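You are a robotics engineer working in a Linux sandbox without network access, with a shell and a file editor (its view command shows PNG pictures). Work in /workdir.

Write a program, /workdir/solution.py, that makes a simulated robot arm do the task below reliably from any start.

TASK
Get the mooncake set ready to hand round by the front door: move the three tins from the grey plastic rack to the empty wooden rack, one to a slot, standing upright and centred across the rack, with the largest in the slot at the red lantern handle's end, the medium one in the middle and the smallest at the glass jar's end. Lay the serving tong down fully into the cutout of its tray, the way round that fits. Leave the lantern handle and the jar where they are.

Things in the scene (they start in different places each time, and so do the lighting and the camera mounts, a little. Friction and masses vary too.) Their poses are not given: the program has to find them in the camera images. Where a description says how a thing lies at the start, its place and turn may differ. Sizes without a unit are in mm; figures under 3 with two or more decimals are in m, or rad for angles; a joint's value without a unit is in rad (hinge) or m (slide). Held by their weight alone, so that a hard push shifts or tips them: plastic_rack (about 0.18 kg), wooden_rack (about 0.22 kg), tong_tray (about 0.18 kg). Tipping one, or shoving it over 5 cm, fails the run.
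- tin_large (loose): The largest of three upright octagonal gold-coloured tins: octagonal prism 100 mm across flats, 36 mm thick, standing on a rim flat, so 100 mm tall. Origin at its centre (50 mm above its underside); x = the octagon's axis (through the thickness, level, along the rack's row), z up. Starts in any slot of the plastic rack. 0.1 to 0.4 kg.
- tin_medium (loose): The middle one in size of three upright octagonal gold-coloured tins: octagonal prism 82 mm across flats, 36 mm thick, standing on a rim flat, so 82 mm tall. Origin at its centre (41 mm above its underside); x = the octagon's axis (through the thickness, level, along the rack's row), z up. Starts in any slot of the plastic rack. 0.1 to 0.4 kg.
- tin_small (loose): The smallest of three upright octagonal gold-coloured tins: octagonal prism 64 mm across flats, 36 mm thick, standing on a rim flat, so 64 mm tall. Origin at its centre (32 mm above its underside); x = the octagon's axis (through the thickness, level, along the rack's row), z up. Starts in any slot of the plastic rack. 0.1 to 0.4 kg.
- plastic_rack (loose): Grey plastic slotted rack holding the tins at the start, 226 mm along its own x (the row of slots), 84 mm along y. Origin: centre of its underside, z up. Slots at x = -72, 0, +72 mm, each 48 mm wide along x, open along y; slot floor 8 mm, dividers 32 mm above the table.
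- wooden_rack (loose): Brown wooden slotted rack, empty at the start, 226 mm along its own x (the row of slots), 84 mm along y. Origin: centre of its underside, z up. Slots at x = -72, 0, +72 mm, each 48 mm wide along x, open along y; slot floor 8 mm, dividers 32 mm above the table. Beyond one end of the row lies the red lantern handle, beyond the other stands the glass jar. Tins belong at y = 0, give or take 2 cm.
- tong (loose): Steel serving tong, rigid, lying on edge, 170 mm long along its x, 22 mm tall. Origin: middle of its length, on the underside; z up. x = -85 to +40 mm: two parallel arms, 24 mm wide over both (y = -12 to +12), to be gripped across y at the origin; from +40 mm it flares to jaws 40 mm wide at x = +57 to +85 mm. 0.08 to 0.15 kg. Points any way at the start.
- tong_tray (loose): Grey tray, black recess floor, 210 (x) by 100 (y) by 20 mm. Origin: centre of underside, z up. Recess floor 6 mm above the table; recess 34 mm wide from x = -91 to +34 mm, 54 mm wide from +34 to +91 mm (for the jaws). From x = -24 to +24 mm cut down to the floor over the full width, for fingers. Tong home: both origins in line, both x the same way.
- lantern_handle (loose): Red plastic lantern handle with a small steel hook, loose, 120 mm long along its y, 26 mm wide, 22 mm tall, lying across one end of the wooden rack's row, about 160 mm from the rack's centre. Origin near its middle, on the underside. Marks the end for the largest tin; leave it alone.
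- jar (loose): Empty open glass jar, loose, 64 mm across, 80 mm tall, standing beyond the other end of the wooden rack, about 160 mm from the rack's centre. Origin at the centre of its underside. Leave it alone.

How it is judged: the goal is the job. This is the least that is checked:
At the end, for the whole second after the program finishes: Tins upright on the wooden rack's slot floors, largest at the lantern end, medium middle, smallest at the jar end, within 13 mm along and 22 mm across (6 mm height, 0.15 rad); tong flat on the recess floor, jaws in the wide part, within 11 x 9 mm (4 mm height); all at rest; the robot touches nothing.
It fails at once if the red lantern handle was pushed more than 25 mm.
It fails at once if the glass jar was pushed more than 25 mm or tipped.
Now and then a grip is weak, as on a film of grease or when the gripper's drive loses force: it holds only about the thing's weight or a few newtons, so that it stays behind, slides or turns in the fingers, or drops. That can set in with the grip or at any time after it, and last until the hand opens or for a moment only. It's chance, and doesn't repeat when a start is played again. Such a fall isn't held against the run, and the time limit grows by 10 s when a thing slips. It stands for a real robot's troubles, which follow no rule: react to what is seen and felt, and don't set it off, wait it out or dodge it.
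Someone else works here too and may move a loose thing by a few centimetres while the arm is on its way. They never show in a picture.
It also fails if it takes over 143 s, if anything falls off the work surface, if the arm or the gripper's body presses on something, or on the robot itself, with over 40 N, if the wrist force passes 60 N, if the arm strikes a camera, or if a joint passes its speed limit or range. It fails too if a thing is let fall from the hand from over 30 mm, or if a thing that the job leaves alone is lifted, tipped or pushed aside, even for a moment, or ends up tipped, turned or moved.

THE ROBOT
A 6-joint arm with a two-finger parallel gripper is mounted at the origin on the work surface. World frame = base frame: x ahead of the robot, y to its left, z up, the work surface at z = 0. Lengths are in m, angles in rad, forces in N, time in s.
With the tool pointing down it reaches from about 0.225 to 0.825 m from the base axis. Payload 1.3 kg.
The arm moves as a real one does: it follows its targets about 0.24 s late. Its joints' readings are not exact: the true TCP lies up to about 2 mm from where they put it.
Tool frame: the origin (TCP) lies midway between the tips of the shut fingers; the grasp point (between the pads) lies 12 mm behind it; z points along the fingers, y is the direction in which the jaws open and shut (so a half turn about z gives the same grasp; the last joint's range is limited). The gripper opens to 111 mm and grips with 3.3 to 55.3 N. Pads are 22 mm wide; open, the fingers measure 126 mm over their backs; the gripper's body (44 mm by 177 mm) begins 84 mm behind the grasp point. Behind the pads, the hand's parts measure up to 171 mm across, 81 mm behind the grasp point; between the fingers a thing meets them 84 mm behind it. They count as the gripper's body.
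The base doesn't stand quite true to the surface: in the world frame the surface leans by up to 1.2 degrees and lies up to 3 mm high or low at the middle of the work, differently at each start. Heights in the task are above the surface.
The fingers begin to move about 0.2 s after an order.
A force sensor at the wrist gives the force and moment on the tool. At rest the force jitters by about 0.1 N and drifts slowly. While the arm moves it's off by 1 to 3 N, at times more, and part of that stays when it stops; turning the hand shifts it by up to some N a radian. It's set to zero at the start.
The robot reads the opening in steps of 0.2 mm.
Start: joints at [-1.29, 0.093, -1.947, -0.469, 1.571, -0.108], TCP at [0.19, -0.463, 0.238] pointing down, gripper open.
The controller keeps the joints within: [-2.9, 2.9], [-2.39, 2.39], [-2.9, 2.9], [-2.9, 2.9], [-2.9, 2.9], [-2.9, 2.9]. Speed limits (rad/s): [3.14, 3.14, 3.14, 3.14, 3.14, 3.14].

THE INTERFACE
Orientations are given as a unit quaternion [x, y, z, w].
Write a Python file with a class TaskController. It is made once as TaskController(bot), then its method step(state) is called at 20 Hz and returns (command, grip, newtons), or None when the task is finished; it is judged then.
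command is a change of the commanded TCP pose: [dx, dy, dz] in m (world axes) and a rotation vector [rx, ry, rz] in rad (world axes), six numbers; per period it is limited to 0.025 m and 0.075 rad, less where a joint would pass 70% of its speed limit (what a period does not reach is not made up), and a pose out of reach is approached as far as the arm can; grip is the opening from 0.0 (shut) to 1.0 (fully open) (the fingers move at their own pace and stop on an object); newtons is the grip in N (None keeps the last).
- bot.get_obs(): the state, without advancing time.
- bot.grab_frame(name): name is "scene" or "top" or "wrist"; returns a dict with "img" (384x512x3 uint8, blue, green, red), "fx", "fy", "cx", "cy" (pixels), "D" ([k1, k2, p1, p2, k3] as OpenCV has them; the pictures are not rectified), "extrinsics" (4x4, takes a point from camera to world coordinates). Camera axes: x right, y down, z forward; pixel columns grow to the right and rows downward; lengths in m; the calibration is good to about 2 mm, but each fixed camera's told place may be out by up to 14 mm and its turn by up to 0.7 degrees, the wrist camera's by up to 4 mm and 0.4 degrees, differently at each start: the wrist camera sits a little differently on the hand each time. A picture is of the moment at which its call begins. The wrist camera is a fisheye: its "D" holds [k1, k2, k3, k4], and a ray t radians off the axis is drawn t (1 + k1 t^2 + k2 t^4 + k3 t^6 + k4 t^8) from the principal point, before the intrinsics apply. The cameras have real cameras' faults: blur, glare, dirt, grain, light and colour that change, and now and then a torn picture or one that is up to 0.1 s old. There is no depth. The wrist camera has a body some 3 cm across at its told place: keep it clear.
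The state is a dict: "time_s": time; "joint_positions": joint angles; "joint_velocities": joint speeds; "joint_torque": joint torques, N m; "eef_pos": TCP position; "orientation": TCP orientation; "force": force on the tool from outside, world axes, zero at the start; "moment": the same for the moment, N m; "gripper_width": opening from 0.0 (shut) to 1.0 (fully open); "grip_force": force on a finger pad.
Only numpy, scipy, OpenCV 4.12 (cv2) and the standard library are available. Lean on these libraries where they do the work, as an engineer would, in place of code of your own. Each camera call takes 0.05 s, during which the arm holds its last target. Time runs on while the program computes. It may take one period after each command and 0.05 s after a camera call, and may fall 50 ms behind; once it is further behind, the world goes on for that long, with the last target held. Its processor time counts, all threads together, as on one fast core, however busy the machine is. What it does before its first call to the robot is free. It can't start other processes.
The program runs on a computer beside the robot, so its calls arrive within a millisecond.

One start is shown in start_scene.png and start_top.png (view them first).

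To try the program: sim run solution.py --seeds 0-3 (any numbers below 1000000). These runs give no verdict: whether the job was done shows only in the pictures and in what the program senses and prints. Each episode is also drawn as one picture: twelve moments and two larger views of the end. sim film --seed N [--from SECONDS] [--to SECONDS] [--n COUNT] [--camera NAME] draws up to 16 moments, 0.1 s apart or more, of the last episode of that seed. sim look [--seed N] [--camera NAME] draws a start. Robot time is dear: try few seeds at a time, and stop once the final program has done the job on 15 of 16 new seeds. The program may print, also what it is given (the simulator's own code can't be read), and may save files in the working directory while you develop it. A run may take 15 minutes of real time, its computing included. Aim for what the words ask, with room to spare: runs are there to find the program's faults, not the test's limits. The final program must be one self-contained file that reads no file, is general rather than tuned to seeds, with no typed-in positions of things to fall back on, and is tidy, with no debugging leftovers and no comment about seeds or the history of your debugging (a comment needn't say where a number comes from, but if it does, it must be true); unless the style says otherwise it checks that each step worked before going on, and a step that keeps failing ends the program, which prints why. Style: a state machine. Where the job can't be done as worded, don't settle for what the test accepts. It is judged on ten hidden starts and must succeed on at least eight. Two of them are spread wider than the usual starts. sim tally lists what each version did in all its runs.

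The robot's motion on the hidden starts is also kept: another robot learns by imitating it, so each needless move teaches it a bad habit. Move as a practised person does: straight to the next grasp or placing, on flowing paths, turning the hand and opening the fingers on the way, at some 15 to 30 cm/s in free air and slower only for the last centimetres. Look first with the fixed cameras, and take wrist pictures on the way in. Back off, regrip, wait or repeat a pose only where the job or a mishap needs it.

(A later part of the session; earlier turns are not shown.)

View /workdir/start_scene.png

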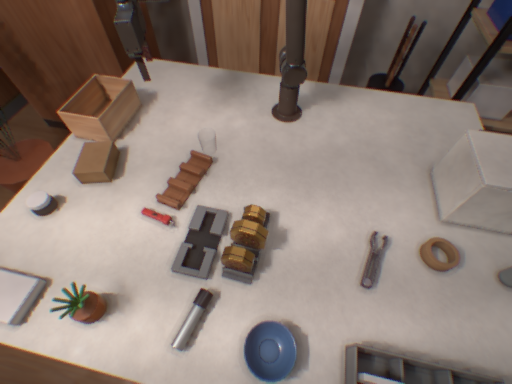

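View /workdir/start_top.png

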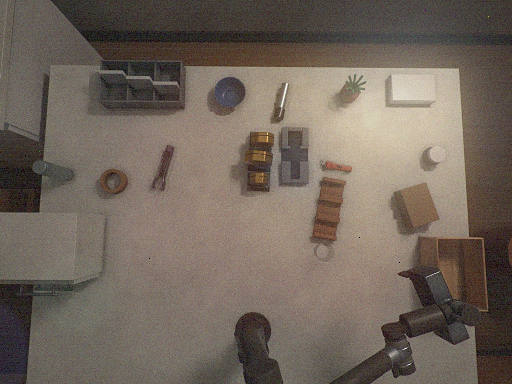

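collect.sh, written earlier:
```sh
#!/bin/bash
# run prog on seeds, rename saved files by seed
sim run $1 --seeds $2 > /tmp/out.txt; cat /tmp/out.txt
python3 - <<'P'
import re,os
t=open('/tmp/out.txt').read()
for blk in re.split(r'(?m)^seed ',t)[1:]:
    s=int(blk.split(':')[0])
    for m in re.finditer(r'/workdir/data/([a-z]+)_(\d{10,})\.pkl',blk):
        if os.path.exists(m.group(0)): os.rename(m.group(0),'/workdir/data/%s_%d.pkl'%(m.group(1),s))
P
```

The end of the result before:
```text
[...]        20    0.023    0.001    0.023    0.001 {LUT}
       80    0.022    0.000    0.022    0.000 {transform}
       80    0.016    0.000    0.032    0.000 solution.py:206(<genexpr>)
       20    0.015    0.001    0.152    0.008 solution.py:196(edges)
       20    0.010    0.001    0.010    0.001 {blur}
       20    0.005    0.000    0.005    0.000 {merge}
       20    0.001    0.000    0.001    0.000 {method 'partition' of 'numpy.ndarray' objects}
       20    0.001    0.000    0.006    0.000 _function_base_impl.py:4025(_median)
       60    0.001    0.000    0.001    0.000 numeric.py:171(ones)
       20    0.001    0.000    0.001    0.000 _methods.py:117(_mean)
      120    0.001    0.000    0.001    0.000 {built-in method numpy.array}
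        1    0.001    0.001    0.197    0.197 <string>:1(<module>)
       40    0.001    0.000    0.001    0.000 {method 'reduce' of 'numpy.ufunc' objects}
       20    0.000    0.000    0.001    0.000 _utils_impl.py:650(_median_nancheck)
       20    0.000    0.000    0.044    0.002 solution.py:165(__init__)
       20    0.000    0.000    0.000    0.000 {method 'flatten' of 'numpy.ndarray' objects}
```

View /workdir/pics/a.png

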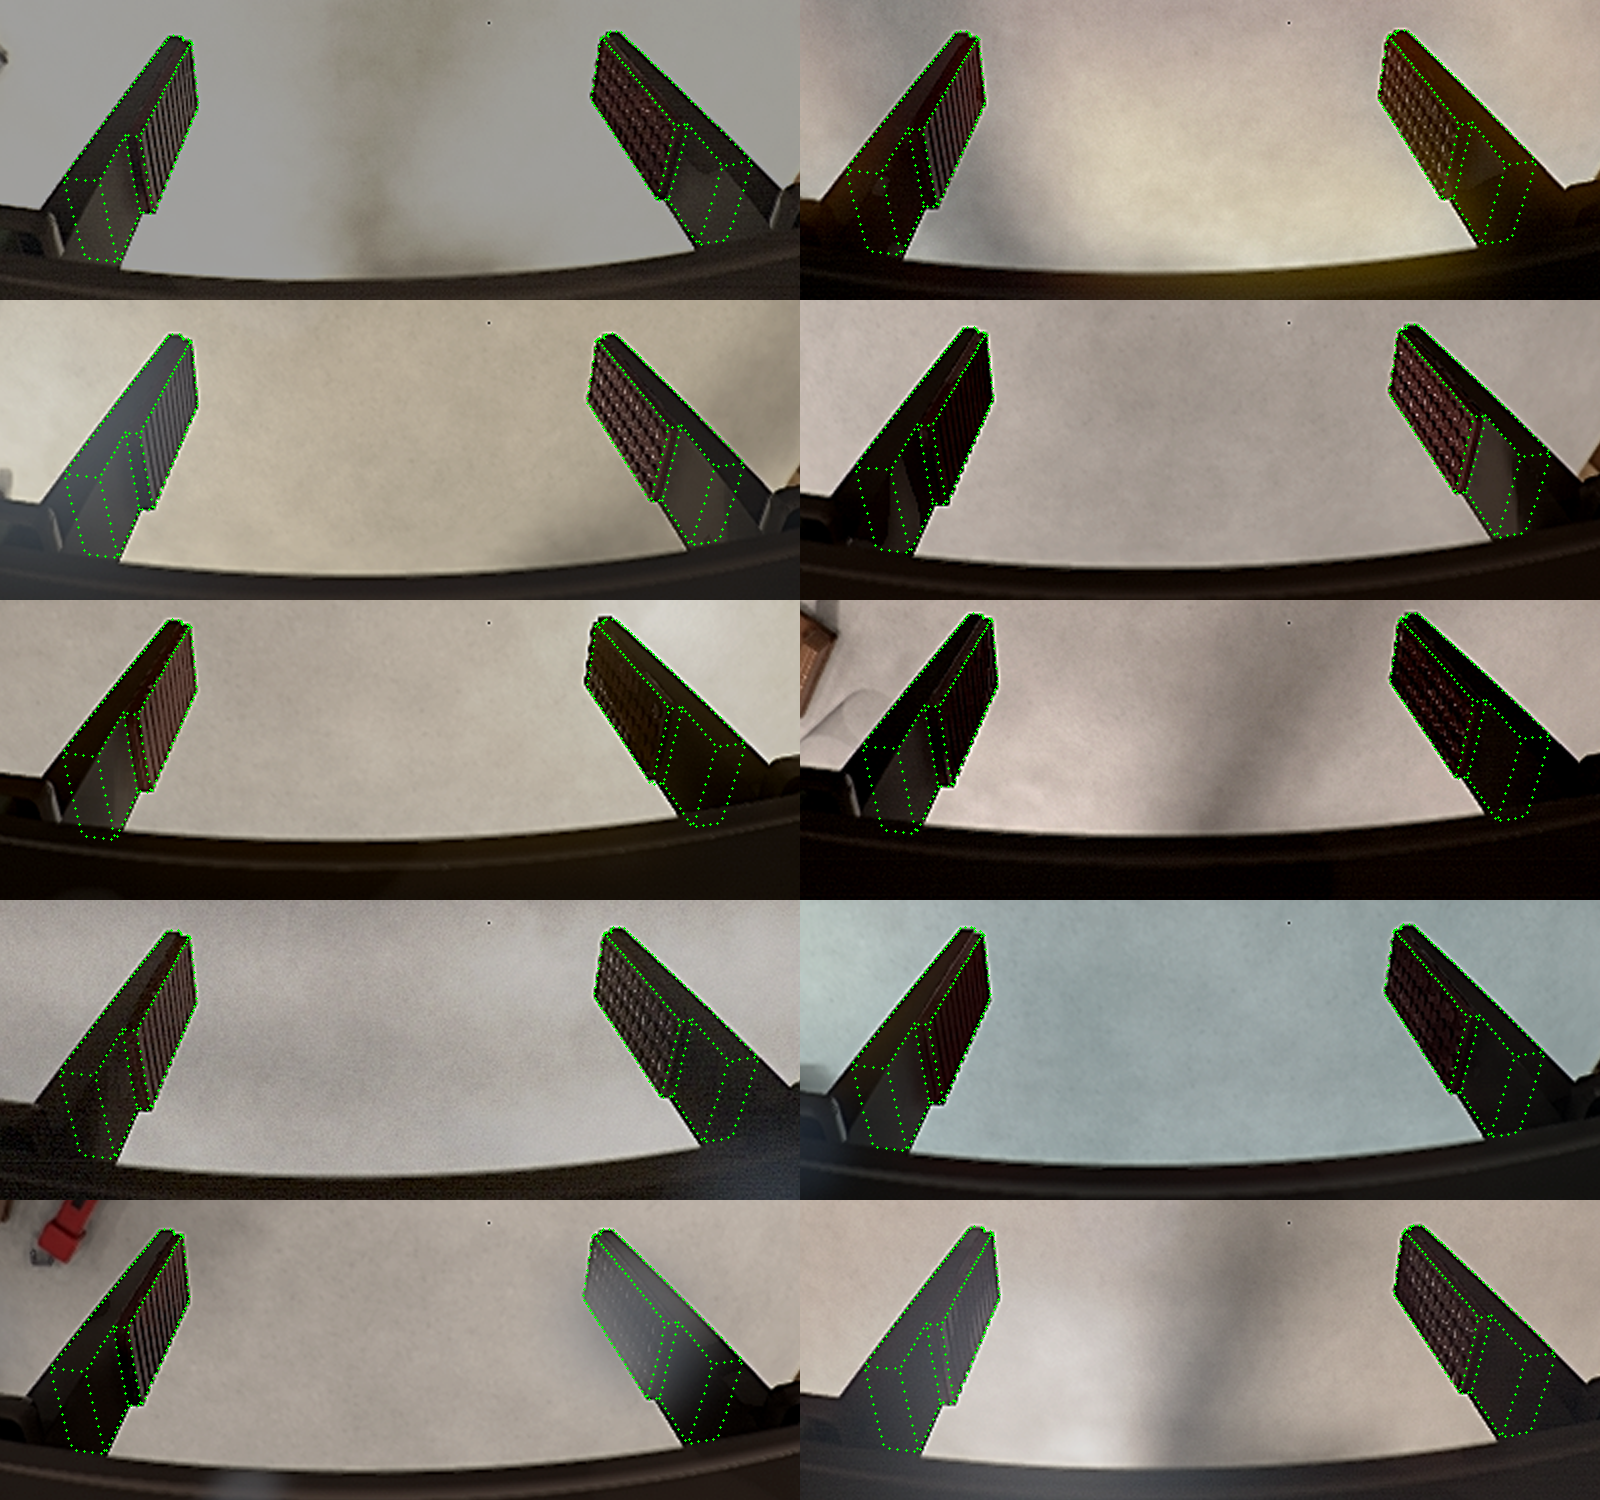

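```bash
cd /workdir; python3 - <<'E'
s=open('parts/a_geom.py').read()
s=s.replace('''MODELS = {name''','''def finger_model(s):
    """One finger in the tool frame, as it is when the gripper is shut."""
    blade = [(s * 4, 0), (s * 4, -70), (s * 11.4, -70), (s * 7.8, 0)][::s]
    return Model([box(-10.1, 10.1, s * 0.8, s * 4, -53, -2.8), prism(blade, -10.2, 10.2)[..., [2, 0, 1]]], 2 * MM)


FINGERS = {s: finger_model(s) for s in (1, -1)}
HAND_BODY = Model([box(-25, 25, -95, 95, -150, -92)], spacing=1.0)
MODELS = {name''').replace("    FACES = 14\n","").replace("import numpy as np\n","import numpy as np\nfrom scipy import fft\n")
open('parts/a_geom.py','w').write(s)
E
cat > parts/c_coarse.py <<'E'

# ---------------------------------------------------------------- finding things with the fixed cameras

CELL = 5 * MM
MAP_X, MAP_Y = np.meshgrid(0.05 + CELL * np.arange(180), CELL * np.arange(-150, 150), indexing="ij")
IN_REACH = (np.abs(np.hypot(MAP_X, MAP_Y) - 0.53) < 0.31) & (MAP_X > 0.12)
MAP_YAWS = np.arange(24) * np.pi / 24


def sides(cue, weight, half_length, y0, y1):
    return [(cue, weight / 2, -half_length, half_length, a, b) for a, b in ((y0, y1), (-y1, -y0))]


def ends(cue, weight, x0, x1, half_width):
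    return [(cue, weight / 2, a, b, -half_width, half_width) for a, b in ((x0, x1), (-x1, -x0))]


# How each thing looks from above: (cue, weight, x0, x1, y0, y1), rectangles in mm in its own frame.
PATTERNS = {
    WOOD: [("brown", 1.5, -113, 113, -40, 40), *sides("brown", -1, 113, 50, 75), *ends("brown", -0.5, 120, 140, 42),
           *ends("red", 2, 145, 175, 45), ("gold", -1, -113, 113, -40, 40)],
    PLASTIC: [("gold", 0.7, -16, 16, -32, 32), *ends("gold", 1.4, 56, 88, 32), *ends("gold", -0.5, 26, 46, 42),
              *sides("gold", -1, 113, 60, 85), *ends("gold", -0.5, 105, 140, 42), ("busy", 0.3, -110, 110, -42, 42)],
    TRAY: [("grey", 1.5, -103, 103, -48, 48), *sides("grey", -1, 105, 56, 76), *ends("grey", -0.7, 111, 131, 50),
           ("busy", 0.5, -103, 103, -48, 48)],
    TONG: [("busy", 0.5, -30, 30, -14, 14), *ends("busy", 1, 30, 85, 14), *sides("busy", -1, 85, 32, 50),
           *ends("busy", -0.5, 100, 120, 25), ("brown", -0.7, -85, 85, -14, 14)],
}
PATTERN_HEIGHT = {WOOD: 20 * MM, PLASTIC: 60 * MM, TRAY: 15 * MM, TONG: 15 * MM}


def pattern_spectra(pattern):
    x, y = np.meshgrid(*(fft.fftfreq(n, 1 / n) * CELL / MM for n in MAP_X.shape), indexing="ij")
    kernels = {cue: np.zeros((len(MAP_YAWS), *x.shape), np.float32) for cue, *_ in pattern}
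    for k, yaw in enumerate(MAP_YAWS):
        u, v = x * np.cos(yaw) + y * np.sin(yaw), y * np.cos(yaw) - x * np.sin(yaw)
        for cue, weight, x0, x1, y0, y1 in pattern:
            inside = (x0 < u) & (u < x1) & (y0 < v) & (v < y1)
            kernels[cue][k] += weight * inside / inside.sum()
    return {cue: np.conj(fft.rfft2(kernel)) for cue, kernel in kernels.items()}


SPECTRA = {name: pattern_spectra(pattern) for name, pattern in PATTERNS.items()}


def cue_maps(view, height):
    """Colour and texture cues from 0 to 1, relative to the table round about, on a level plane."""
    uv = view.project(np.dstack([MAP_X, MAP_Y, np.full_like(MAP_X, height)])).astype(np.float32)
    log = cv2.remap(view.log, uv, None, cv2.INTER_LINEAR, borderMode=cv2.BORDER_REPLICATE)
    light = log.mean(2)
    table_light = cv2.blur(cv2.morphologyEx(cv2.blur(light, (5, 5)), cv2.MORPH_CLOSE, np.ones((29, 29))), (13, 13))
    table = (light > table_light - 0.15).astype(np.float32) + 1e-3
    relative = log - cv2.blur(log * table[..., None], (41, 41)) / cv2.blur(table, (41, 41))[..., None]
    blue, green, red = cv2.split(cv2.GaussianBlur(relative, (0, 0), 0.7))
    detail = cv2.blur(np.abs(light - cv2.GaussianBlur(light, (0, 0), 1.2)), (3, 3))
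    cues = {"brown": (red - green - 0.05) / 0.25,
            "red": (red - green - 1.5 * np.maximum(green - blue, 0) - 0.15) / 0.4,
            "gold": (green - blue - 0.7 * np.maximum(red - green, 0) - 0.03) / 0.25,
            "grey": np.minimum(-green / 0.4, 1) - np.maximum(np.abs(red - blue) + 0.3 * green - 0.1, 0) / 0.3,
            "busy": (detail - np.percentile(detail[IN_REACH], 40)) / 0.035}
    return {cue: np.clip(value, 0, 1).astype(np.float32) for cue, value in cues.items()}


def footprint(name, T, margin):
    """The map cells that lie under a thing."""
    corners = apply(T, MODELS[name].corners)[:, :2]
    cells = np.round((corners - (MAP_X[0, 0], MAP_Y[0, 0])) / CELL).astype(np.int32)[:, ::-1]
    mask = cv2.fillConvexPoly(np.zeros(MAP_X.shape, np.uint8), cv2.convexHull(cells), 1)
    return cv2.distanceTransform(1 - mask, cv2.DIST_L2, 3) * CELL <= margin


def propose(name, views, known, count):
    """Likely poses of a thing, as the first view has them; `known` lists, per view, the things already found."""
    total = 0
    for i, (view, found) in enumerate(zip(views, known)):
        cues = cue_maps(view, PATTERN_HEIGHT[name])
        free = np.ones(MAP_X.shape, bool)
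        for other, T in found.items():
            free &= ~footprint(other, T, (25 if other in TIN_SIZE else 12) * MM)
        score = fft.irfft2(sum(spectrum * fft.rfft2(cues[cue] * free) for cue, spectrum in SPECTRA[name].items()))
        total = total + (score if i == 0 else np.array([cv2.dilate(s, np.ones((15, 15))) for s in score]))
    best = np.where(IN_REACH, total.max(0), -np.inf)
    proposals = []
    for _ in range(count):
        i, j = np.unravel_index(best.argmax(), best.shape)
        proposals.append((level(MAP_X[i, j], MAP_Y[i, j], 0, MAP_YAWS[total[:, i, j].argmax()]), best[i, j] / len(views)))
        best[max(i - 12, 0):i + 13, max(j - 12, 0):j + 13] = -np.inf
    return proposals


def half_turned(T):
    return T @ level(0, 0, 0, np.pi)


def in_slot(rack, slot, tin):
    return rack @ pose((slot * SLOT_PITCH, 0, SLOT_FLOOR + TIN_SIZE[tin] / 2))


def find_thing(name, views, known):
    """A thing's pose in each view, and how convincing the match is."""
    options = []
    proposals = propose(name, views, known, 3)
    for guess, likeness in proposals:
        if likeness < 0.6 * proposals[0][1]:
            break
        for start in (guess, half_turned(guess)) if name in (TRAY, TONG) else (guess,):
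            fits = [best_fit(view, MODELS[name], start, [], reach, 0.1, 0.0, 2)
                    for view, reach in zip(views, (15 * MM, 42 * MM))]
            options.append(([T for T, _ in fits], likeness + 2 * sum(agreement for _, agreement in fits)))
    return max(options, key=lambda option: option[1], default=(None, 0.0))


def find_tins(views, known):
    """The plastic rack and its tins in each view, and how convincing the match is."""
    guess, likeness = propose(PLASTIC, views, known, 1)[0]
    options = []
    for order in itertools.permutations(TIN_SIZE):
        slots = dict(zip(order, (-1, 0, 1)))
        poses, agreement = [], 0.0
        for view, reach in zip(views, (15 * MM, 42 * MM)):
            rack = best_fit(view, FULL_RACKS[order], guess, [], reach, 0.1, 0.0, 1)[0]
            tins = {tin: in_slot(rack, slot, tin) for tin, slot in slots.items()}
            for tin in order:
                others = [(MODELS[other], tins[other]) for other in order if other != tin] + [(MODELS[PLASTIC], rack)]
                tins[tin], fit = refine(view, MODELS[tin], tins[tin], others, (4 * MM, 6 * MM, 0, 0, 0, 0.03), rack[:3, :3])
                agreement += fit
            poses.append({PLASTIC: rack, **tins})
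        options.append((poses, likeness + agreement))
    DEBUG.append(sorted(round(o[1],2) for o in options))
    return max(options, key=lambda option: option[1])

DEBUG=[]
FULL_RACKS = {order: Model([tin_prism(TIN_SIZE[tin]) + in_slot(np.eye(4), slot, tin)[:3, 3]
                            for slot, tin in zip((-1, 0, 1), order)] + [box(-113, 113, -42, 42, 0, 8)], 6 * MM, 2.0)
              for order in itertools.permutations(TIN_SIZE)}


def redness_at(view, T):
    """How red the view is over the lantern handle's shape at T."""
    points = apply(T, np.array([(x, y, 20) for x in range(-20, 21, 5) for y in range(-40, 41, 10)]) * MM)
    blue, green, red = sample(view.log, *view.project(points).T[:, None])[0].T
    return np.percentile(red - green, 75)


def survey(views):
    """Every thing's pose in each of the views (the top camera's first), or the name of one that was not found."""
    known = [{} for _ in views]
    for name in (WOOD, PLASTIC, TRAY, TONG):
        found, quality = find_tins(views, known) if name == PLASTIC else find_thing(name, views, known)
        DEBUG.append((name,round(quality,2)))
        if quality < 0.3:
            return name
        if name == WOOD:
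            end = level(160 * MM, 0, 0)
            if sum(redness_at(view, T @ end) - redness_at(view, half_turned(T) @ end) for view, T in zip(views, found)) < 0:
                found = [half_turned(T) for T in found]
            found = [{WOOD: T, HANDLE: T @ end, JAR: half_turned(T) @ end} for T in found]
        for poses, new in zip(known, found):
            poses.update(new if isinstance(new, dict) else {name: new})
    return known

E
python3 - <<'E'
s=open('/workdir/parts/a_geom.py').read()
s=s.replace('''def tin_model(size):
    return Model([prism(polygon(size / MM, 8), -18, 18)[..., [2, 0, 1]]], spacing=4 * MM, chroma=2.0)''','''def tin_prism(size):
    return prism(polygon(size / MM, 8), -18, 18)[..., [2, 0, 1]]''').replace("tin_model(size) for","Model([tin_prism(size)], 4 * MM, 2.0) for")
open('/workdir/parts/a_geom.py','w').write(s)
E
cat > dev/t4.py <<'E'
from lib import *
from mont import ortho
import solution
ims=[]
a,b=int(sys.argv[1]),int(sys.argv[2])
for s in range(a,b):
    d=load(f'start_{s}'); t=time.process_time(); 
    if hasattr(solution,'DEBUG'): DEBUG.clear()
    vs=[View(d[k][0],False) for k in ('top','scene')]
    k=survey(vs); print(s,round(time.process_time()-t,2),getattr(solution,'DEBUG',''))
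    im=bright(ortho(d['top'][0],0.25,0.85,-0.6,0.6))
    print('   ',{n[:6]:(show(k[0][n])-show(k[1][n]))[[0,1,3]].round().tolist() for n in (WOOD,PLASTIC,TRAY,TONG)})
    for n,T in k[0].items():
        p,_=vs[0].visible(MODELS[n],T,[]); e=vs[0].eye; p=e+(p-e)*(e[2]/(e[2]-p[:,2:]))
        for x,y,z in p: cv2.circle(im,(int((0.6-y)/.002+.5),int((.85-x)/.002+.5)),0,(0,255,0) if n!='medium tin' else (255,255,0),-1)
    ims.append(im)
cv2.imwrite('pics/a.png',grid(ims[:12],3)); 
if len(ims)>12: cv2.imwrite('pics/b.png',grid(ims[12:24],3))
E
python3 dev/t4.py 0 24
```

View /workdir/pics/a.png

View /workdir/pics/b.png

```text
0 1.52 [('wooden rack', np.float32(2.82)), [np.float32(2.79), np.float32(2.97), np.float32(3.05), np.float32(3.24), np.float32(3.33), np.float32(3.66)], ('plastic rack', np.float32(3.66)), ('tray', np.float32(2.74)), ('tong', np.float32(1.85))]
    {'wooden': [27.0, -2.0, -1.0], 'plasti': [19.0, 5.0, -1.0], 'tray': [23.0, 2.0, -1.0], 'tong': [19.0, 5.0, -0.0]}
1 1.4 [('wooden rack', np.float32(3.71)), [np.float32(2.3), np.float32(2.32), np.float32(2.5), np.float32(2.61), np.float32(2.75), np.float32(3.11)], ('plastic rack', np.float32(3.11)), ('tray', np.float32(3.28)), ('tong', np.float32(2.1))]
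    {'wooden': [-22.0, 17.0, -1.0], 'plasti': [-20.0, 21.0, -0.0], 'tray': [-22.0, 16.0, -0.0], 'tong': [-18.0, -0.0, 2.0]}
2 1.3 [('wooden rack', np.float32(3.03)), [np.float32(2.89), np.float32(3.03), np.float32(3.07), np.float32(3.3), np.float32(3.32), np.float32(3.7)], ('plastic rack', np.float32(3.7)), ('tray', np.float32(2.93)), ('tong', np.float32(2.01))]
    {'wooden': [10.0, -11.0, -0.0], 'plasti': [9.0, -16.0, 0.0], 'tray': [16.0, -5.0, -0.0], 'tong': [16.0, -4.0, -2.0]}
3 1.11 [('wooden rack', np.float32(3.39)), [np.float32(2.7), np.float32(2.89), np.float32(3.02), np.float32(3.06), np.float32(3.16), np.float32(3.47)], ('plastic rack', np.float32(3.47)), ('tray', np.float32(3.17)), ('tong', np.float32(1.82))]
    {'wooden': [-6.0, -13.0, -0.0], 'plasti': [-5.0, -15.0, 0.0], 'tray': [-4.0, -9.0, -0.0], 'tong': [3.0, -11.0, -0.0]}
4 1.39 [('wooden rack', np.float32(3.06)), [np.float32(2.8), np.float32(2.83), np.float32(3.04), np.float32(3.11), np.float32(3.13), np.float32(3.6)], ('plastic rack', np.float32(3.6)), ('tray', np.float32(3.28)), ('tong', np.float32(2.03))]
    {'wooden': [-1.0, 4.0, -1.0], 'plasti': [9.0, -2.0, -1.0], 'tray': [7.0, 1.0, -1.0], 'tong': [-10.0, 5.0, 2.0]}
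5 1.15 [('wooden rack', np.float32(2.98)), [np.float32(2.84), np.float32(2.93), np.float32(2.93), np.float32(3.03), np.float32(3.1), np.float32(3.54)], ('plastic rack', np.float32(3.54)), ('tray', np.float32(2.89)), ('tong', np.float32(2.3))]
    {'wooden': [-10.0, 7.0, -2.0], 'plasti': [0.0, 4.0, 0.0], 'tray': [6.0, 0.0, -1.0], 'tong': [12.0, -30.0, -3.0]}
6 0.94 [('wooden rack', np.float32(3.08)), [np.float32(2.55), np.float32(2.66), np.float32(2.76), np.float32(2.89), np.float32(3.02), np.float32(3.42)], ('plastic rack', np.float32(3.42)), ('tray', np.float32(3.09)), ('tong', np.float32(2.01))]
    {'wooden': [-11.0, -7.0, 0.0], 'plasti': [-9.0, -6.0, -0.0], 'tray': [-7.0, -7.0, -0.0], 'tong': [-10.0, -18.0, 3.0]}
7 1.04 [('wooden rack', np.float32(3.22)), [np.float32(2.82), np.float32(2.98), np.float32(3.03), np.float32(3.15), np.float32(3.35), np.float32(3.59)], ('plastic rack', np.float32(3.59)), ('tray', np.float32(2.97)), ('tong', np.float32(2.32))]
    {'wooden': [8.0, -12.0, 1.0], 'plasti': [10.0, -7.0, 2.0], 'tray': [11.0, -8.0, 1.0], 'tong': [-14.0, -8.0, 3.0]}
8 1.21 [('wooden rack', np.float32(2.76)), [np.float32(2.99), np.float32(3.1), np.float32(3.1), np.float32(3.32), np.float32(3.45), np.float32(3.82)], ('plastic rack', np.float32(3.82)), ('tray', np.float32(3.07)), ('tong', np.float32(2.09))]
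    {'wooden': [-14.0, -7.0, -0.0], 'plasti': [-14.0, -5.0, -0.0], 'tray': [-14.0, -3.0, -0.0], 'tong': [-11.0, 2.0, 3.0]}
9 1.38 [('wooden rack', np.float32(2.91)), [np.float32(2.27), np.float32(2.38), np.float32(2.47), np.float32(2.6), np.float32(2.61), np.float32(3.14)], ('plastic rack', np.float32(3.14)), ('tray', np.float32(3.0)), ('tong', np.float32(2.35))]
    {'wooden': [16.0, -5.0, -1.0], 'plasti': [21.0, -2.0, -1.0], 'tray': [21.0, -0.0, -1.0], 'tong': [16.0, 2.0, -4.0]}
10 1.05 [('wooden rack', np.float32(3.51)), [np.float32(2.64), np.float32(2.74), np.float32(2.94), np.float32(3.01), np.float32(3.24), np.float32(3.62)], ('plastic rack', np.float32(3.62)), ('tray', np.float32(2.83)), ('tong', np.float32(2.15))]
    {'wooden': [-5.0, -9.0, -0.0], 'plasti': [-6.0, -7.0, 0.0], 'tray': [3.0, -11.0, 0.0], 'tong': [-2.0, -18.0, 4.0]}
11 1.34 [('wooden rack', np.float32(2.93)), [np.float32(2.0), np.float32(2.04), np.float32(2.14), np.float32(2.29), np.float32(2.47), np.float32(2.84)], ('plastic rack', np.float32(2.84)), ('tray', np.float32(2.78)), ('tong', np.float32(2.25))]
    {'wooden': [-13.0, 10.0, 0.0], 'plasti': [-11.0, 6.0, 1.0], 'tray': [-10.0, 8.0, -0.0], 'tong': [-31.0, 3.0, -1.0]}
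12 1.32 [('wooden rack', np.float32(3.21)), [np.float32(2.37), np.float32(2.49), np.float32(2.58), np.float32(2.74), np.float32(2.92), np.float32(3.21)], ('plastic rack', np.float32(3.21)), ('tray', np.float32(3.18)), ('tong', np.float32(2.06))]
    {'wooden': [-8.0, 13.0, 0.0], 'plasti': [-5.0, 6.0, 0.0], 'tray': [-7.0, 10.0, -0.0], 'tong': [1.0, 9.0, 1.0]}
13 1.36 [('wooden rack', np.float32(3.05)), [np.float32(2.71), np.float32(2.74), np.float32(2.75), np.float32(2.92), np.float32(2.98), np.float32(3.43)], ('plastic rack', np.float32(3.43)), ('tray', np.float32(3.15)), ('tong', np.float32(2.03))]
    {'wooden': [14.0, 4.0, -0.0], 'plasti': [16.0, 8.0, 0.0], 'tray': [18.0, 6.0, 0.0], 'tong': [22.0, -10.0, -3.0]}
14 1.08 [('wooden rack', np.float32(2.77)), [np.float32(2.6), np.float32(2.68), np.float32(2.69), np.float32(2.88), np.float32(2.97), np.float32(3.37)], ('plastic rack', np.float32(3.37)), ('tray', np.float32(2.97)), ('tong', np.float32(2.43))]
    {'wooden': [-18.0, 0.0, 0.0], 'plasti': [-1.0, -1.0, -358.0], 'tray': [-2.0, 4.0, 0.0], 'tong': [-0.0, 5.0, -2.0]}
15 1.03 [('wooden rack', np.float32(3.17)), [np.float32(2.39), np.float32(2.4), np.float32(2.44), np.float32(2.56), np.float32(2.56), np.float32(2.99)], ('plastic rack', np.float32(2.99)), ('tray', np.float32(2.9)), ('tong', np.float32(2.07))]
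    {'wooden': [0.0, 8.0, 1.0], 'plasti': [-3.0, -4.0, 1.0], 'tray': [-3.0, 2.0, 0.0], 'tong': [-5.0, 21.0, -1.0]}
16 0.99 [('wooden rack', np.float32(3.0)), [np.float32(2.06), np.float32(2.19), np.float32(2.33), np.float32(2.43), np.float32(2.64), np.float32(2.91)], ('plastic rack', np.float32(2.91)), ('tray', np.float32(3.12)), ('tong', np.float32(2.07))]
    {'wooden': [-20.0, -22.0, 0.0], 'plasti': [-18.0, -24.0, -1.0], 'tray': [-18.0, -19.0, 0.0], 'tong': [-21.0, -36.0, -1.0]}
17 0.94 [('wooden rack', np.float32(3.29)), [np.float32(3.01), np.float32(3.01), np.float32(3.15), np.float32(3.17), np.float32(3.38), np.float32(3.63)], ('plastic rack', np.float32(3.63)), ('tray', np.float32(2.91)), ('tong', np.float32(2.36))]
    {'wooden': [-27.0, 8.0, -1.0], 'plasti': [-20.0, 10.0, -1.0], 'tray': [-16.0, 7.0, -0.0], 'tong': [-15.0, 32.0, -1.0]}
18 0.95 [('wooden rack', np.float32(2.99)), [np.float32(2.43), np.float32(2.51), np.float32(2.57), np.float32(2.8), np.float32(2.84), np.float32(3.21)], ('plastic rack', np.float32(3.21)), ('tray', np.float32(3.06)), ('tong', np.float32(2.09))]
    {'wooden': [-2.0, 1.0, 1.0], 'plasti': [-5.0, 3.0, 0.0], 'tray': [-3.0, 0.0, 0.0], 'tong': [-5.0, -10.0, -1.0]}
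19 1.11 [('wooden rack', np.float32(3.26)), [np.float32(2.9), np.float32(3.06), np.float32(3.06), np.float32(3.13), np.float32(3.22), np.float32(3.67)], ('plastic rack', np.float32(3.67)), ('tray', np.float32(3.32)), ('tong', np.float32(2.01))]
    {'wooden': [18.0, 8.0, 0.0], 'plasti': [20.0, 5.0, 1.0], 'tray': [20.0, 8.0, -0.0], 'tong': [34.0, 25.0, -8.0]}
20 0.95 [('wooden rack', np.float32(2.82)), [np.float32(2.83), np.float32(2.89), np.float32(2.98), np.float32(3.15), np.float32(3.32), np.float32(3.58)], ('plastic rack', np.float32(3.58)), ('tray', np.float32(2.52)), ('tong', np.float32(2.3))]
    {'wooden': [5.0, -9.0, 1.0], 'plasti': [-3.0, -6.0, 0.0], 'tray': [-0.0, -7.0, 1.0], 'tong': [-13.0, -7.0, 1.0]}
21 0.97 [('wooden rack', np.float32(3.06)), [np.float32(2.36), np.float32(2.39), np.float32(2.46), np.float32(2.64), np.float32(2.89), np.float32(3.16)], ('plastic rack', np.float32(3.16)), ('tray', np.float32(2.94)), ('tong', np.float32(2.27))]
    {'wooden': [19.0, 13.0, 0.0], 'plasti': [17.0, 15.0, -1.0], 'tray': [18.0, 16.0, -0.0], 'tong': [15.0, 15.0, 2.0]}
22 0.95 [('wooden rack', np.float32(2.92)), [np.float32(2.94), np.float32(2.98), np.float32(3.08), np.float32(3.09), np.float32(3.21), np.float32(3.54)], ('plastic rack', np.float32(3.54)), ('tray', np.float32(3.02)), ('tong', np.float32(2.31))]
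    {'wooden': [5.0, -8.0, 0.0], 'plasti': [5.0, -15.0, -1.0], 'tray': [5.0, -14.0, -1.0], 'tong': [8.0, -16.0, 2.0]}
23 0.95 [('wooden rack', np.float32(3.49)), [np.float32(2.7), np.float32(2.77), np.float32(2.85), np.float32(2.93), np.float32(3.03), np.float32(3.61)], ('plastic rack', np.float32(3.61)), ('tray', np.float32(3.2)), ('tong', np.float32(1.98))]
    {'wooden': [-12.0, -13.0, -1.0], 'plasti': [6.0, -15.0, 0.0], 'tray': [8.0, -13.0, -1.0], 'tong': [6.0, -13.0, -1.0]}
```

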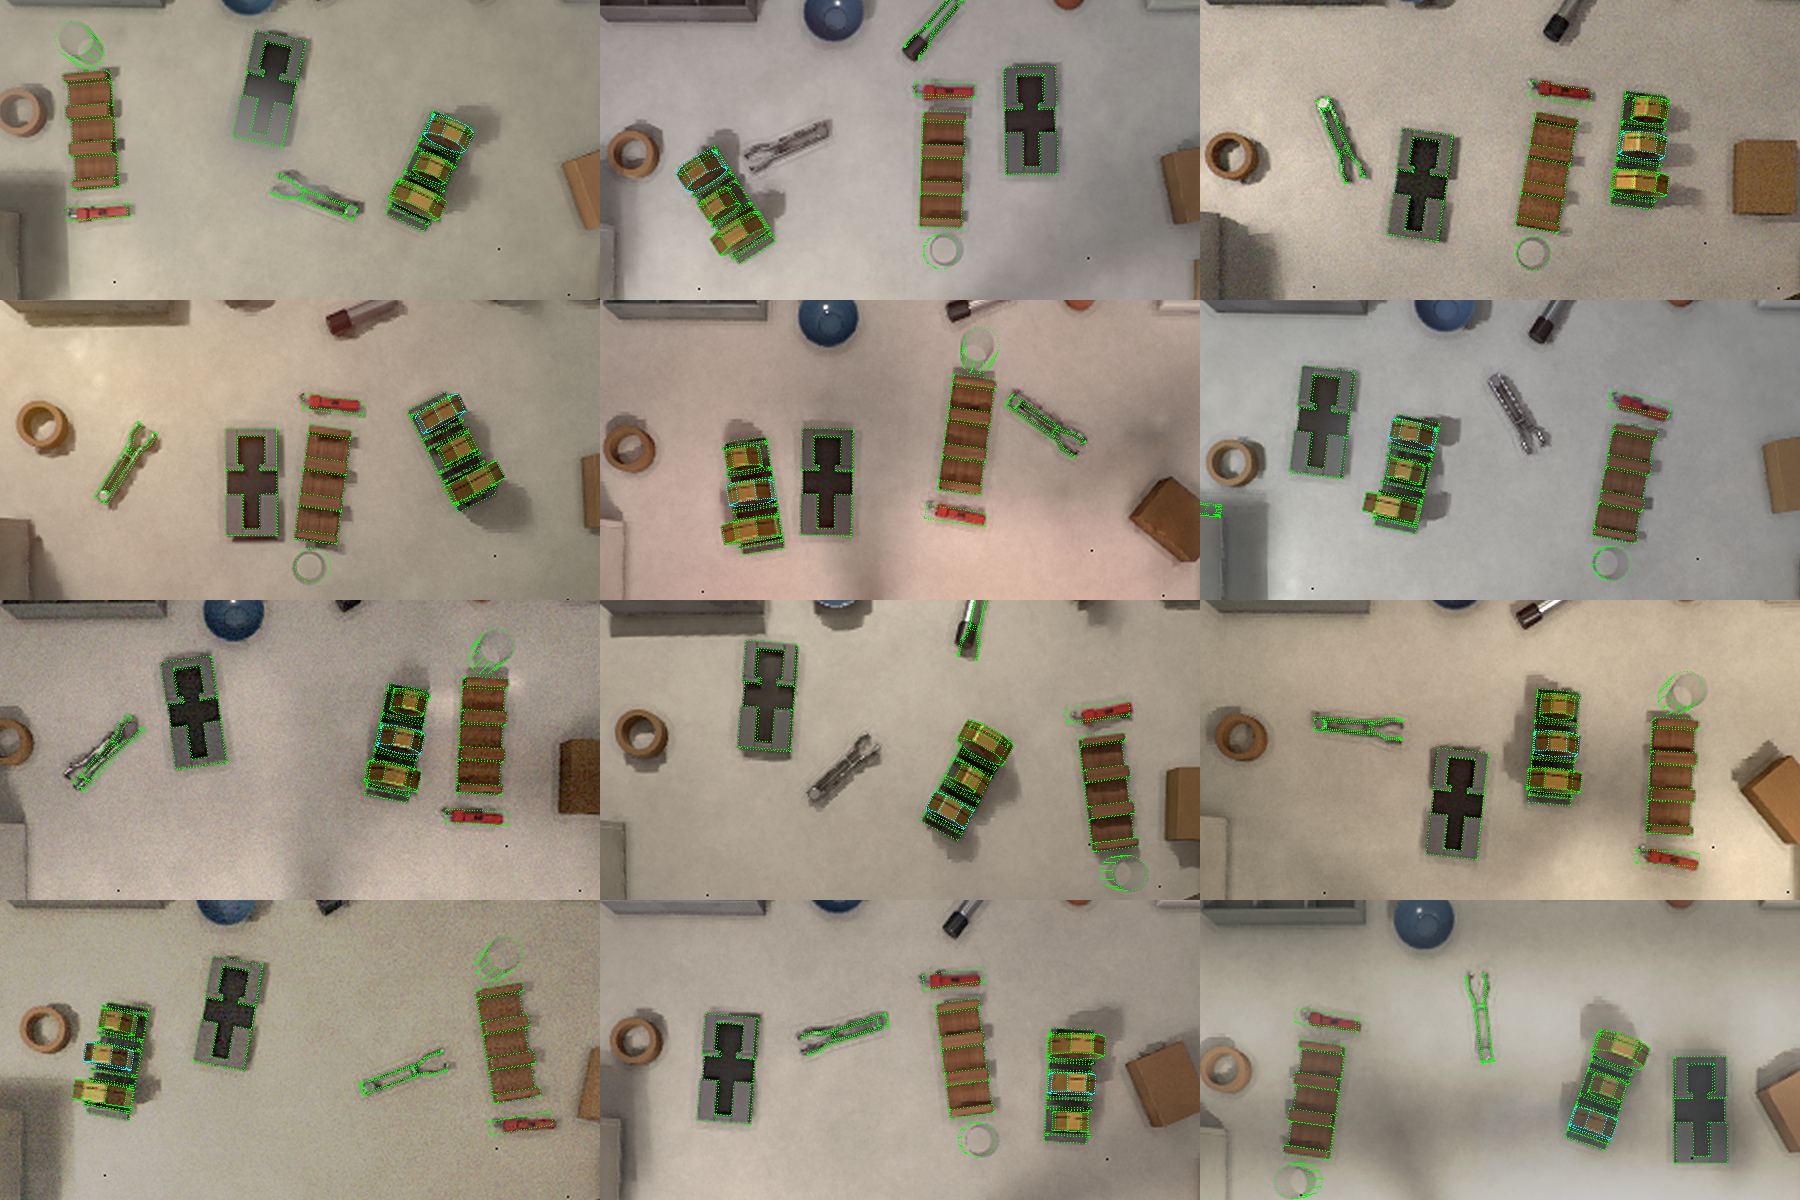

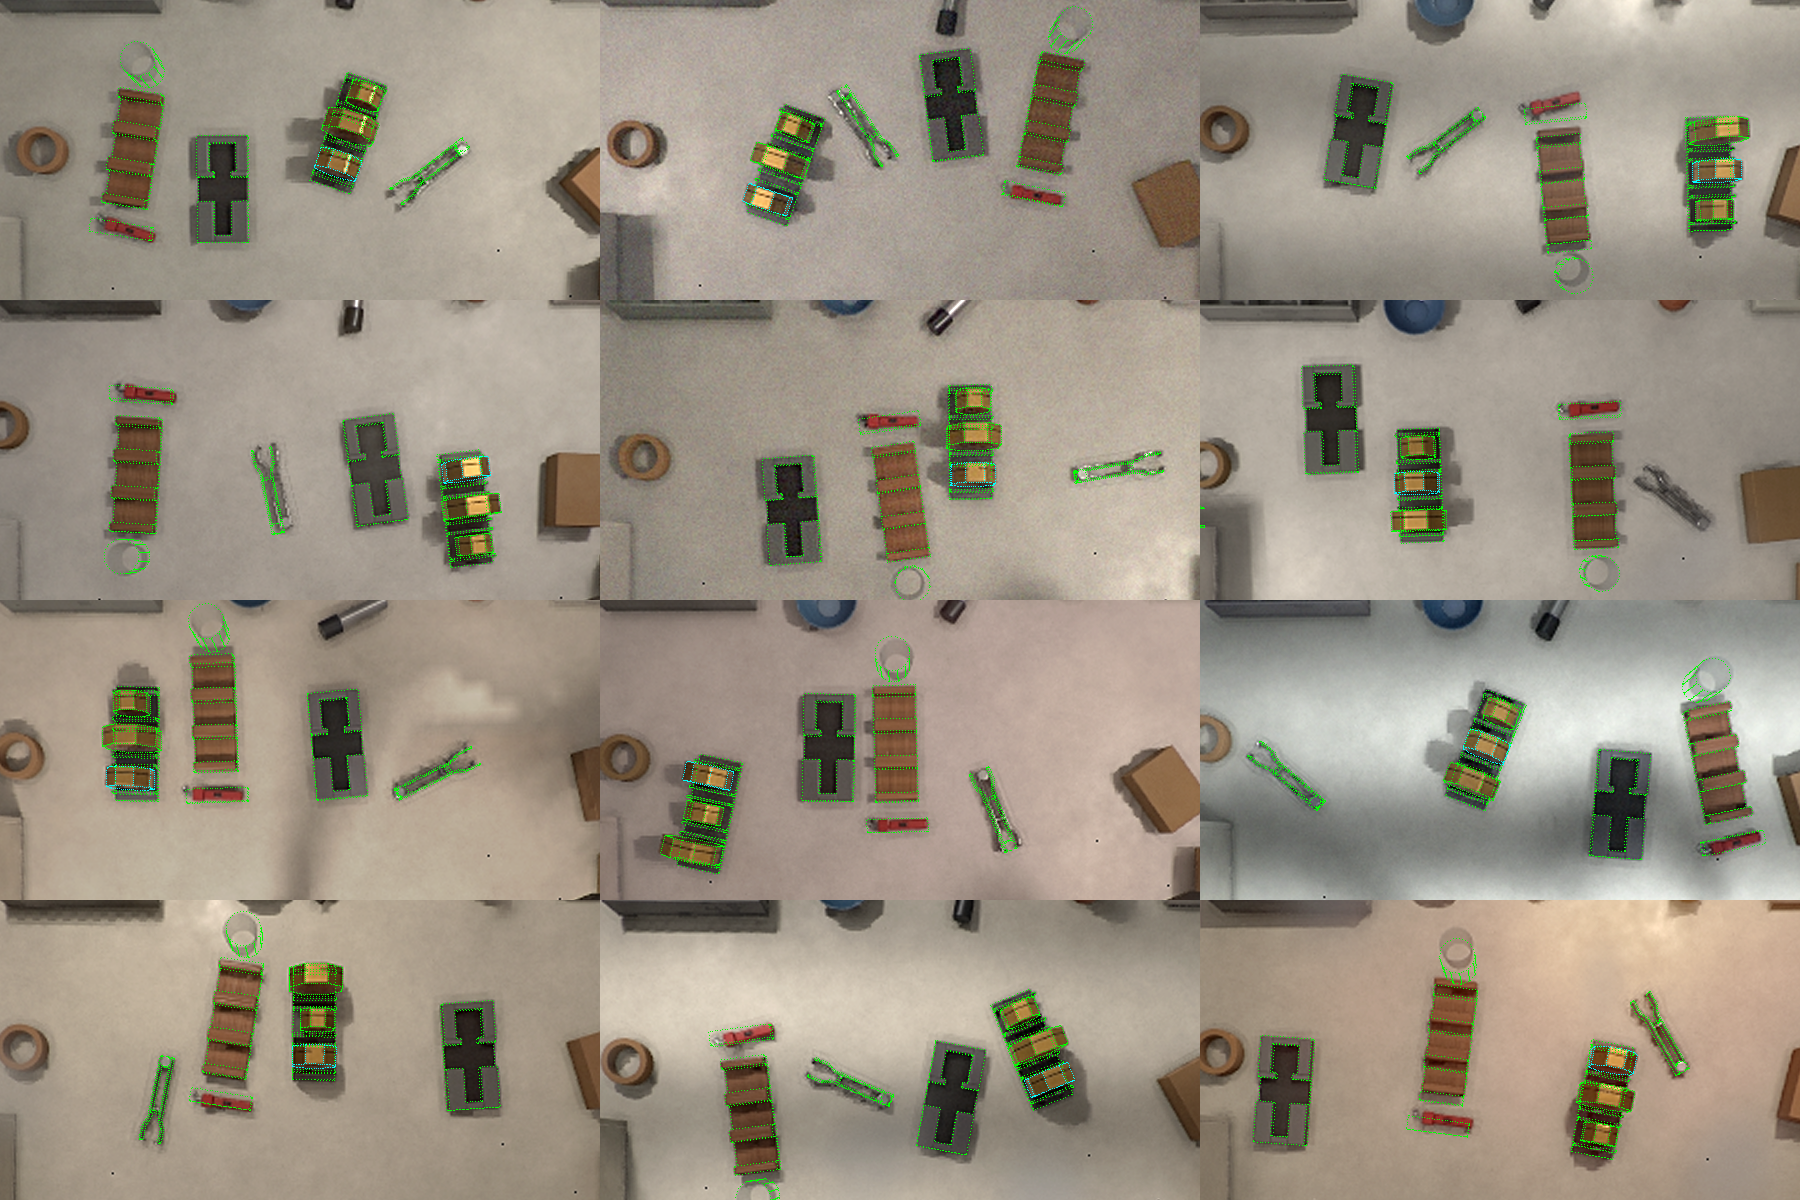

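```bash
cd /workdir; dev/collect.sh dev/grab.py 24-59 | grep -c ran; cat > dev/t5.py <<'E'
from lib import *
from scipy.optimize import least_squares
log,fr=load('survey_1')
T=np.array([l[0]['time_s'] for l in log]);P=np.array([l[0]['eef_pos'] for l in log]);C=np.array([l[1] for l in log])
tt=np.arange(0,T[-1],.005); Cz=C[np.searchsorted(T,tt,side='right')-1]
from scipy.signal import lfilter
def sim(p):
    a=np.exp(-.005/p[1]); y=lfilter([1-a],[1,-a],Cz-Cz[0],axis=0)+Cz[0]
    return np.stack([np.interp(T-p[0],tt,y[:,k]) for k in range(3)],1)+p[2:5]
r=least_squares(lambda p:(sim(p)-P)[20:300].ravel(),[.15,.1,0,0,0]); print(r.x,np.std(r.fun),np.abs(r.fun).max())
E=(P-sim(r.x))*1000
for i in range(0,300,4): print('%.2f'%T[i],(C[i+1]-C[i])*20,E[i].round(1))
print(np.array([load(f'start_{s}')['state']['eef_pos'] for s in range(12)]))
E
python3 dev/t5.py
```

```text
36
[ 0.1495  0.1262  0.0044 -0.003   0.0031] 0.002849494454398095 0.009237493068526836
0.00 [ 0.2231  0.1021 -0.0481] [-15.5  -2.1  -0.7]
0.20 [ 0.2231  0.1021 -0.0481] [-8.1 -0.9  0.5]
0.40 [ 0.2231  0.1021 -0.0481] [-0.1  0.2  4.5]
0.60 [ 0.2231  0.1021 -0.0481] [1.5 0.5 4.6]
0.80 [ 0.2231  0.1021 -0.0481] [0.6 2.2 2. ]
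1.00 [ 0.2231  0.1021 -0.0481] [-0.6  3.2  0.2]
1.20 [ 0.2231  0.1021 -0.0481] [-1.   2.7  0.4]
1.40 [ 0.2231  0.1021 -0.0481] [-1.2  2.1  0.6]
1.60 [ 0.2231  0.1021 -0.0481] [-1.3  1.6  0.8]
1.80 [ 0.2231  0.1021 -0.0481] [-0.4  0.6  1.7]
2.00 [0. 0. 0.] [-0.2  0.3  1.7]
2.20 [0. 0. 0.] [-0.1  6.8  2.1]
2.40 [0. 0. 0.] [-1.9 -2.2  2. ]
2.60 [0. 0. 0.] [-1.8 -4.1  1.6]
2.85 [ 0.    0.   -0.25] [-0.2 -1.2  1.5]
3.05 [0. 0. 0.] [ 4.  -2.5  2.3]
3.25 [0. 0. 0.] [ 2.3 -1.9  1.9]
3.45 [0. 0. 0.] [ 1.7 -1.5  2.8]
3.65 [0. 0. 0.] [ 0.8 -1.2  2.4]
3.90 [-0.122   0.1941  0.0998] [ 0.4 -0.7  1.9]
4.10 [-0.122   0.1941  0.0998] [-3.8  2.8 -4.3]
4.30 [-0.122   0.1941  0.0998] [-2.4  3.7 -3.9]
4.50 [-0.122   0.1941  0.0998] [-1.8  4.2 -2.8]
4.70 [-0.122   0.1941  0.0998] [-0.3  3.9 -0.9]
4.90 [0. 0. 0.] [ 0.2  3.9 -0.3]
5.10 [0. 0. 0.] [ 2.1  4.4 -1.6]
5.30 [0. 0. 0.] [ 1.9  4.3 -2.1]
5.50 [0. 0. 0.] [ 1.6  4.5 -2.6]
5.70 [0. 0. 0.] [ 0.8  4.7 -3.3]
5.90 [0. 0. 0.] [ 0.1  4.3 -3. ]
6.10 [0. 0. 0.] [-0.4  3.3 -0.9]
6.35 [ 0.    0.   -0.25] [-0.9  1.2  0.1]
6.55 [ 0.   0.  -0.1] [ 5.5 -1.5  6.4]
6.75 [0. 0. 0.] [ 4.7 -1.5  6.1]
6.95 [0. 0. 0.] [ 4.1 -1.5  7.5]
7.15 [0. 0. 0.] [ 1.8 -0.9  4. ]
7.35 [0.0386 0.2392 0.0617] [ 0.8 -0.7  2.4]
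7.60 [0.0386 0.2392 0.0617] [ 0.4 -1.1  1.8]
7.80 [0.0386 0.2392 0.0617] [-3.5  0.7 -4.8]
8.00 [0.0386 0.2392 0.0617] [-3.  -1.2 -5.3]
8.20 [0.0386 0.2392 0.0617] [-2.3  0.3 -5.7]
8.40 [0.0386 0.2392 0.0617] [-1.9  0.  -5.5]
8.60 [0.0386 0.2392 0.0617] [-0.5 -0.  -0.9]
8.80 [0. 0. 0.] [-0.4 -0.5 -0.7]
9.00 [0. 0. 0.] [-3.1  2.1 -1. ]
9.20 [0. 0. 0.] [-0.6 -1.   0.5]
9.40 [0. 0. 0.] [-0.1 -0.6  1.2]
9.65 [ 0.    0.   -0.25] [ 0.3 -0.6  1.2]
9.85 [ 0.    0.   -0.25] [4.4 0.5 1.2]
10.05 [0. 0. 0.] [4.3 0.4 0.2]
10.25 [0. 0. 0.] [3.2 0.1 3.1]
10.45 [0. 0. 0.] [1.5 0.1 2.6]
10.65 [-0.1309  0.1364  0.1636] [ 0.7 -0.2  2.1]
10.90 [-0.1309  0.1364  0.1636] [-0.4 -0.4  1. ]
11.10 [-0.1309  0.1364  0.1636] [-0.4 -2.1 -0.9]
11.30 [-0.1309  0.1364  0.1636] [-1.2  2.1 -0.2]
11.50 [-0.1309  0.1364  0.1636] [-4.3  2.3 -2.7]
11.70 [0. 0. 0.] [-5.1  1.9 -4.1]
11.90 [0. 0. 0.] [-2.8  0.  -5.3]
12.10 [0. 0. 0.] [-0.9 -0.7 -1.5]
12.30 [0. 0. 0.] [-0.  -0.9  0.4]
12.55 [ 0.    0.   -0.25] [ 0.2 -0.7  1.3]
12.75 [0. 0. 0.] [4.4 2.2 8.1]
12.95 [0. 0. 0.] [3.2 1.3 8.3]
13.15 [0. 0. 0.] [2.4 0.9 7.1]
13.35 [0. 0. 0.] [1.1 0.  3.7]
13.60 [-0.0377 -0.2354  0.0753] [ 0.5 -0.4  2.1]
13.80 [-0.0377 -0.2354  0.0753] [-2.4 -1.7 -1.9]
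14.00 [-0.0377 -0.2354  0.0753] [-0.6 -2.7 -2.4]
14.20 [-0.0377 -0.2354  0.0753] [-1.9 -7.  -5.8]
14.40 [-0.0377 -0.2354  0.0753] [-2.  -7.  -6.4]
14.60 [-0.0091 -0.0568  0.0182] [-1.7 -6.3 -6.3]
14.80 [0. 0. 0.] [-0.5 -5.1 -2.8]
15.00 [0. 0. 0.] [-1.  -3.7 -2.4]
15.20 [0. 0. 0.] [-1.3 -3.3 -1.2]
[[ 0.1904 -0.4577  0.2284]
 [ 0.1849 -0.4592  0.2338]
 [ 0.1919 -0.4592  0.2307]
 [ 0.1914 -0.4569  0.2338]
 [ 0.1856 -0.4615  0.2307]
 [ 0.1913 -0.4569  0.2338]
 [ 0.1851 -0.4595  0.2283]
 [ 0.1921 -0.4591  0.2307]
 [ 0.1859 -0.459   0.2338]
 [ 0.1851 -0.4596  0.2284]
 [ 0.1862 -0.4614  0.2367]
 [ 0.1906 -0.4598  0.2307]]
```

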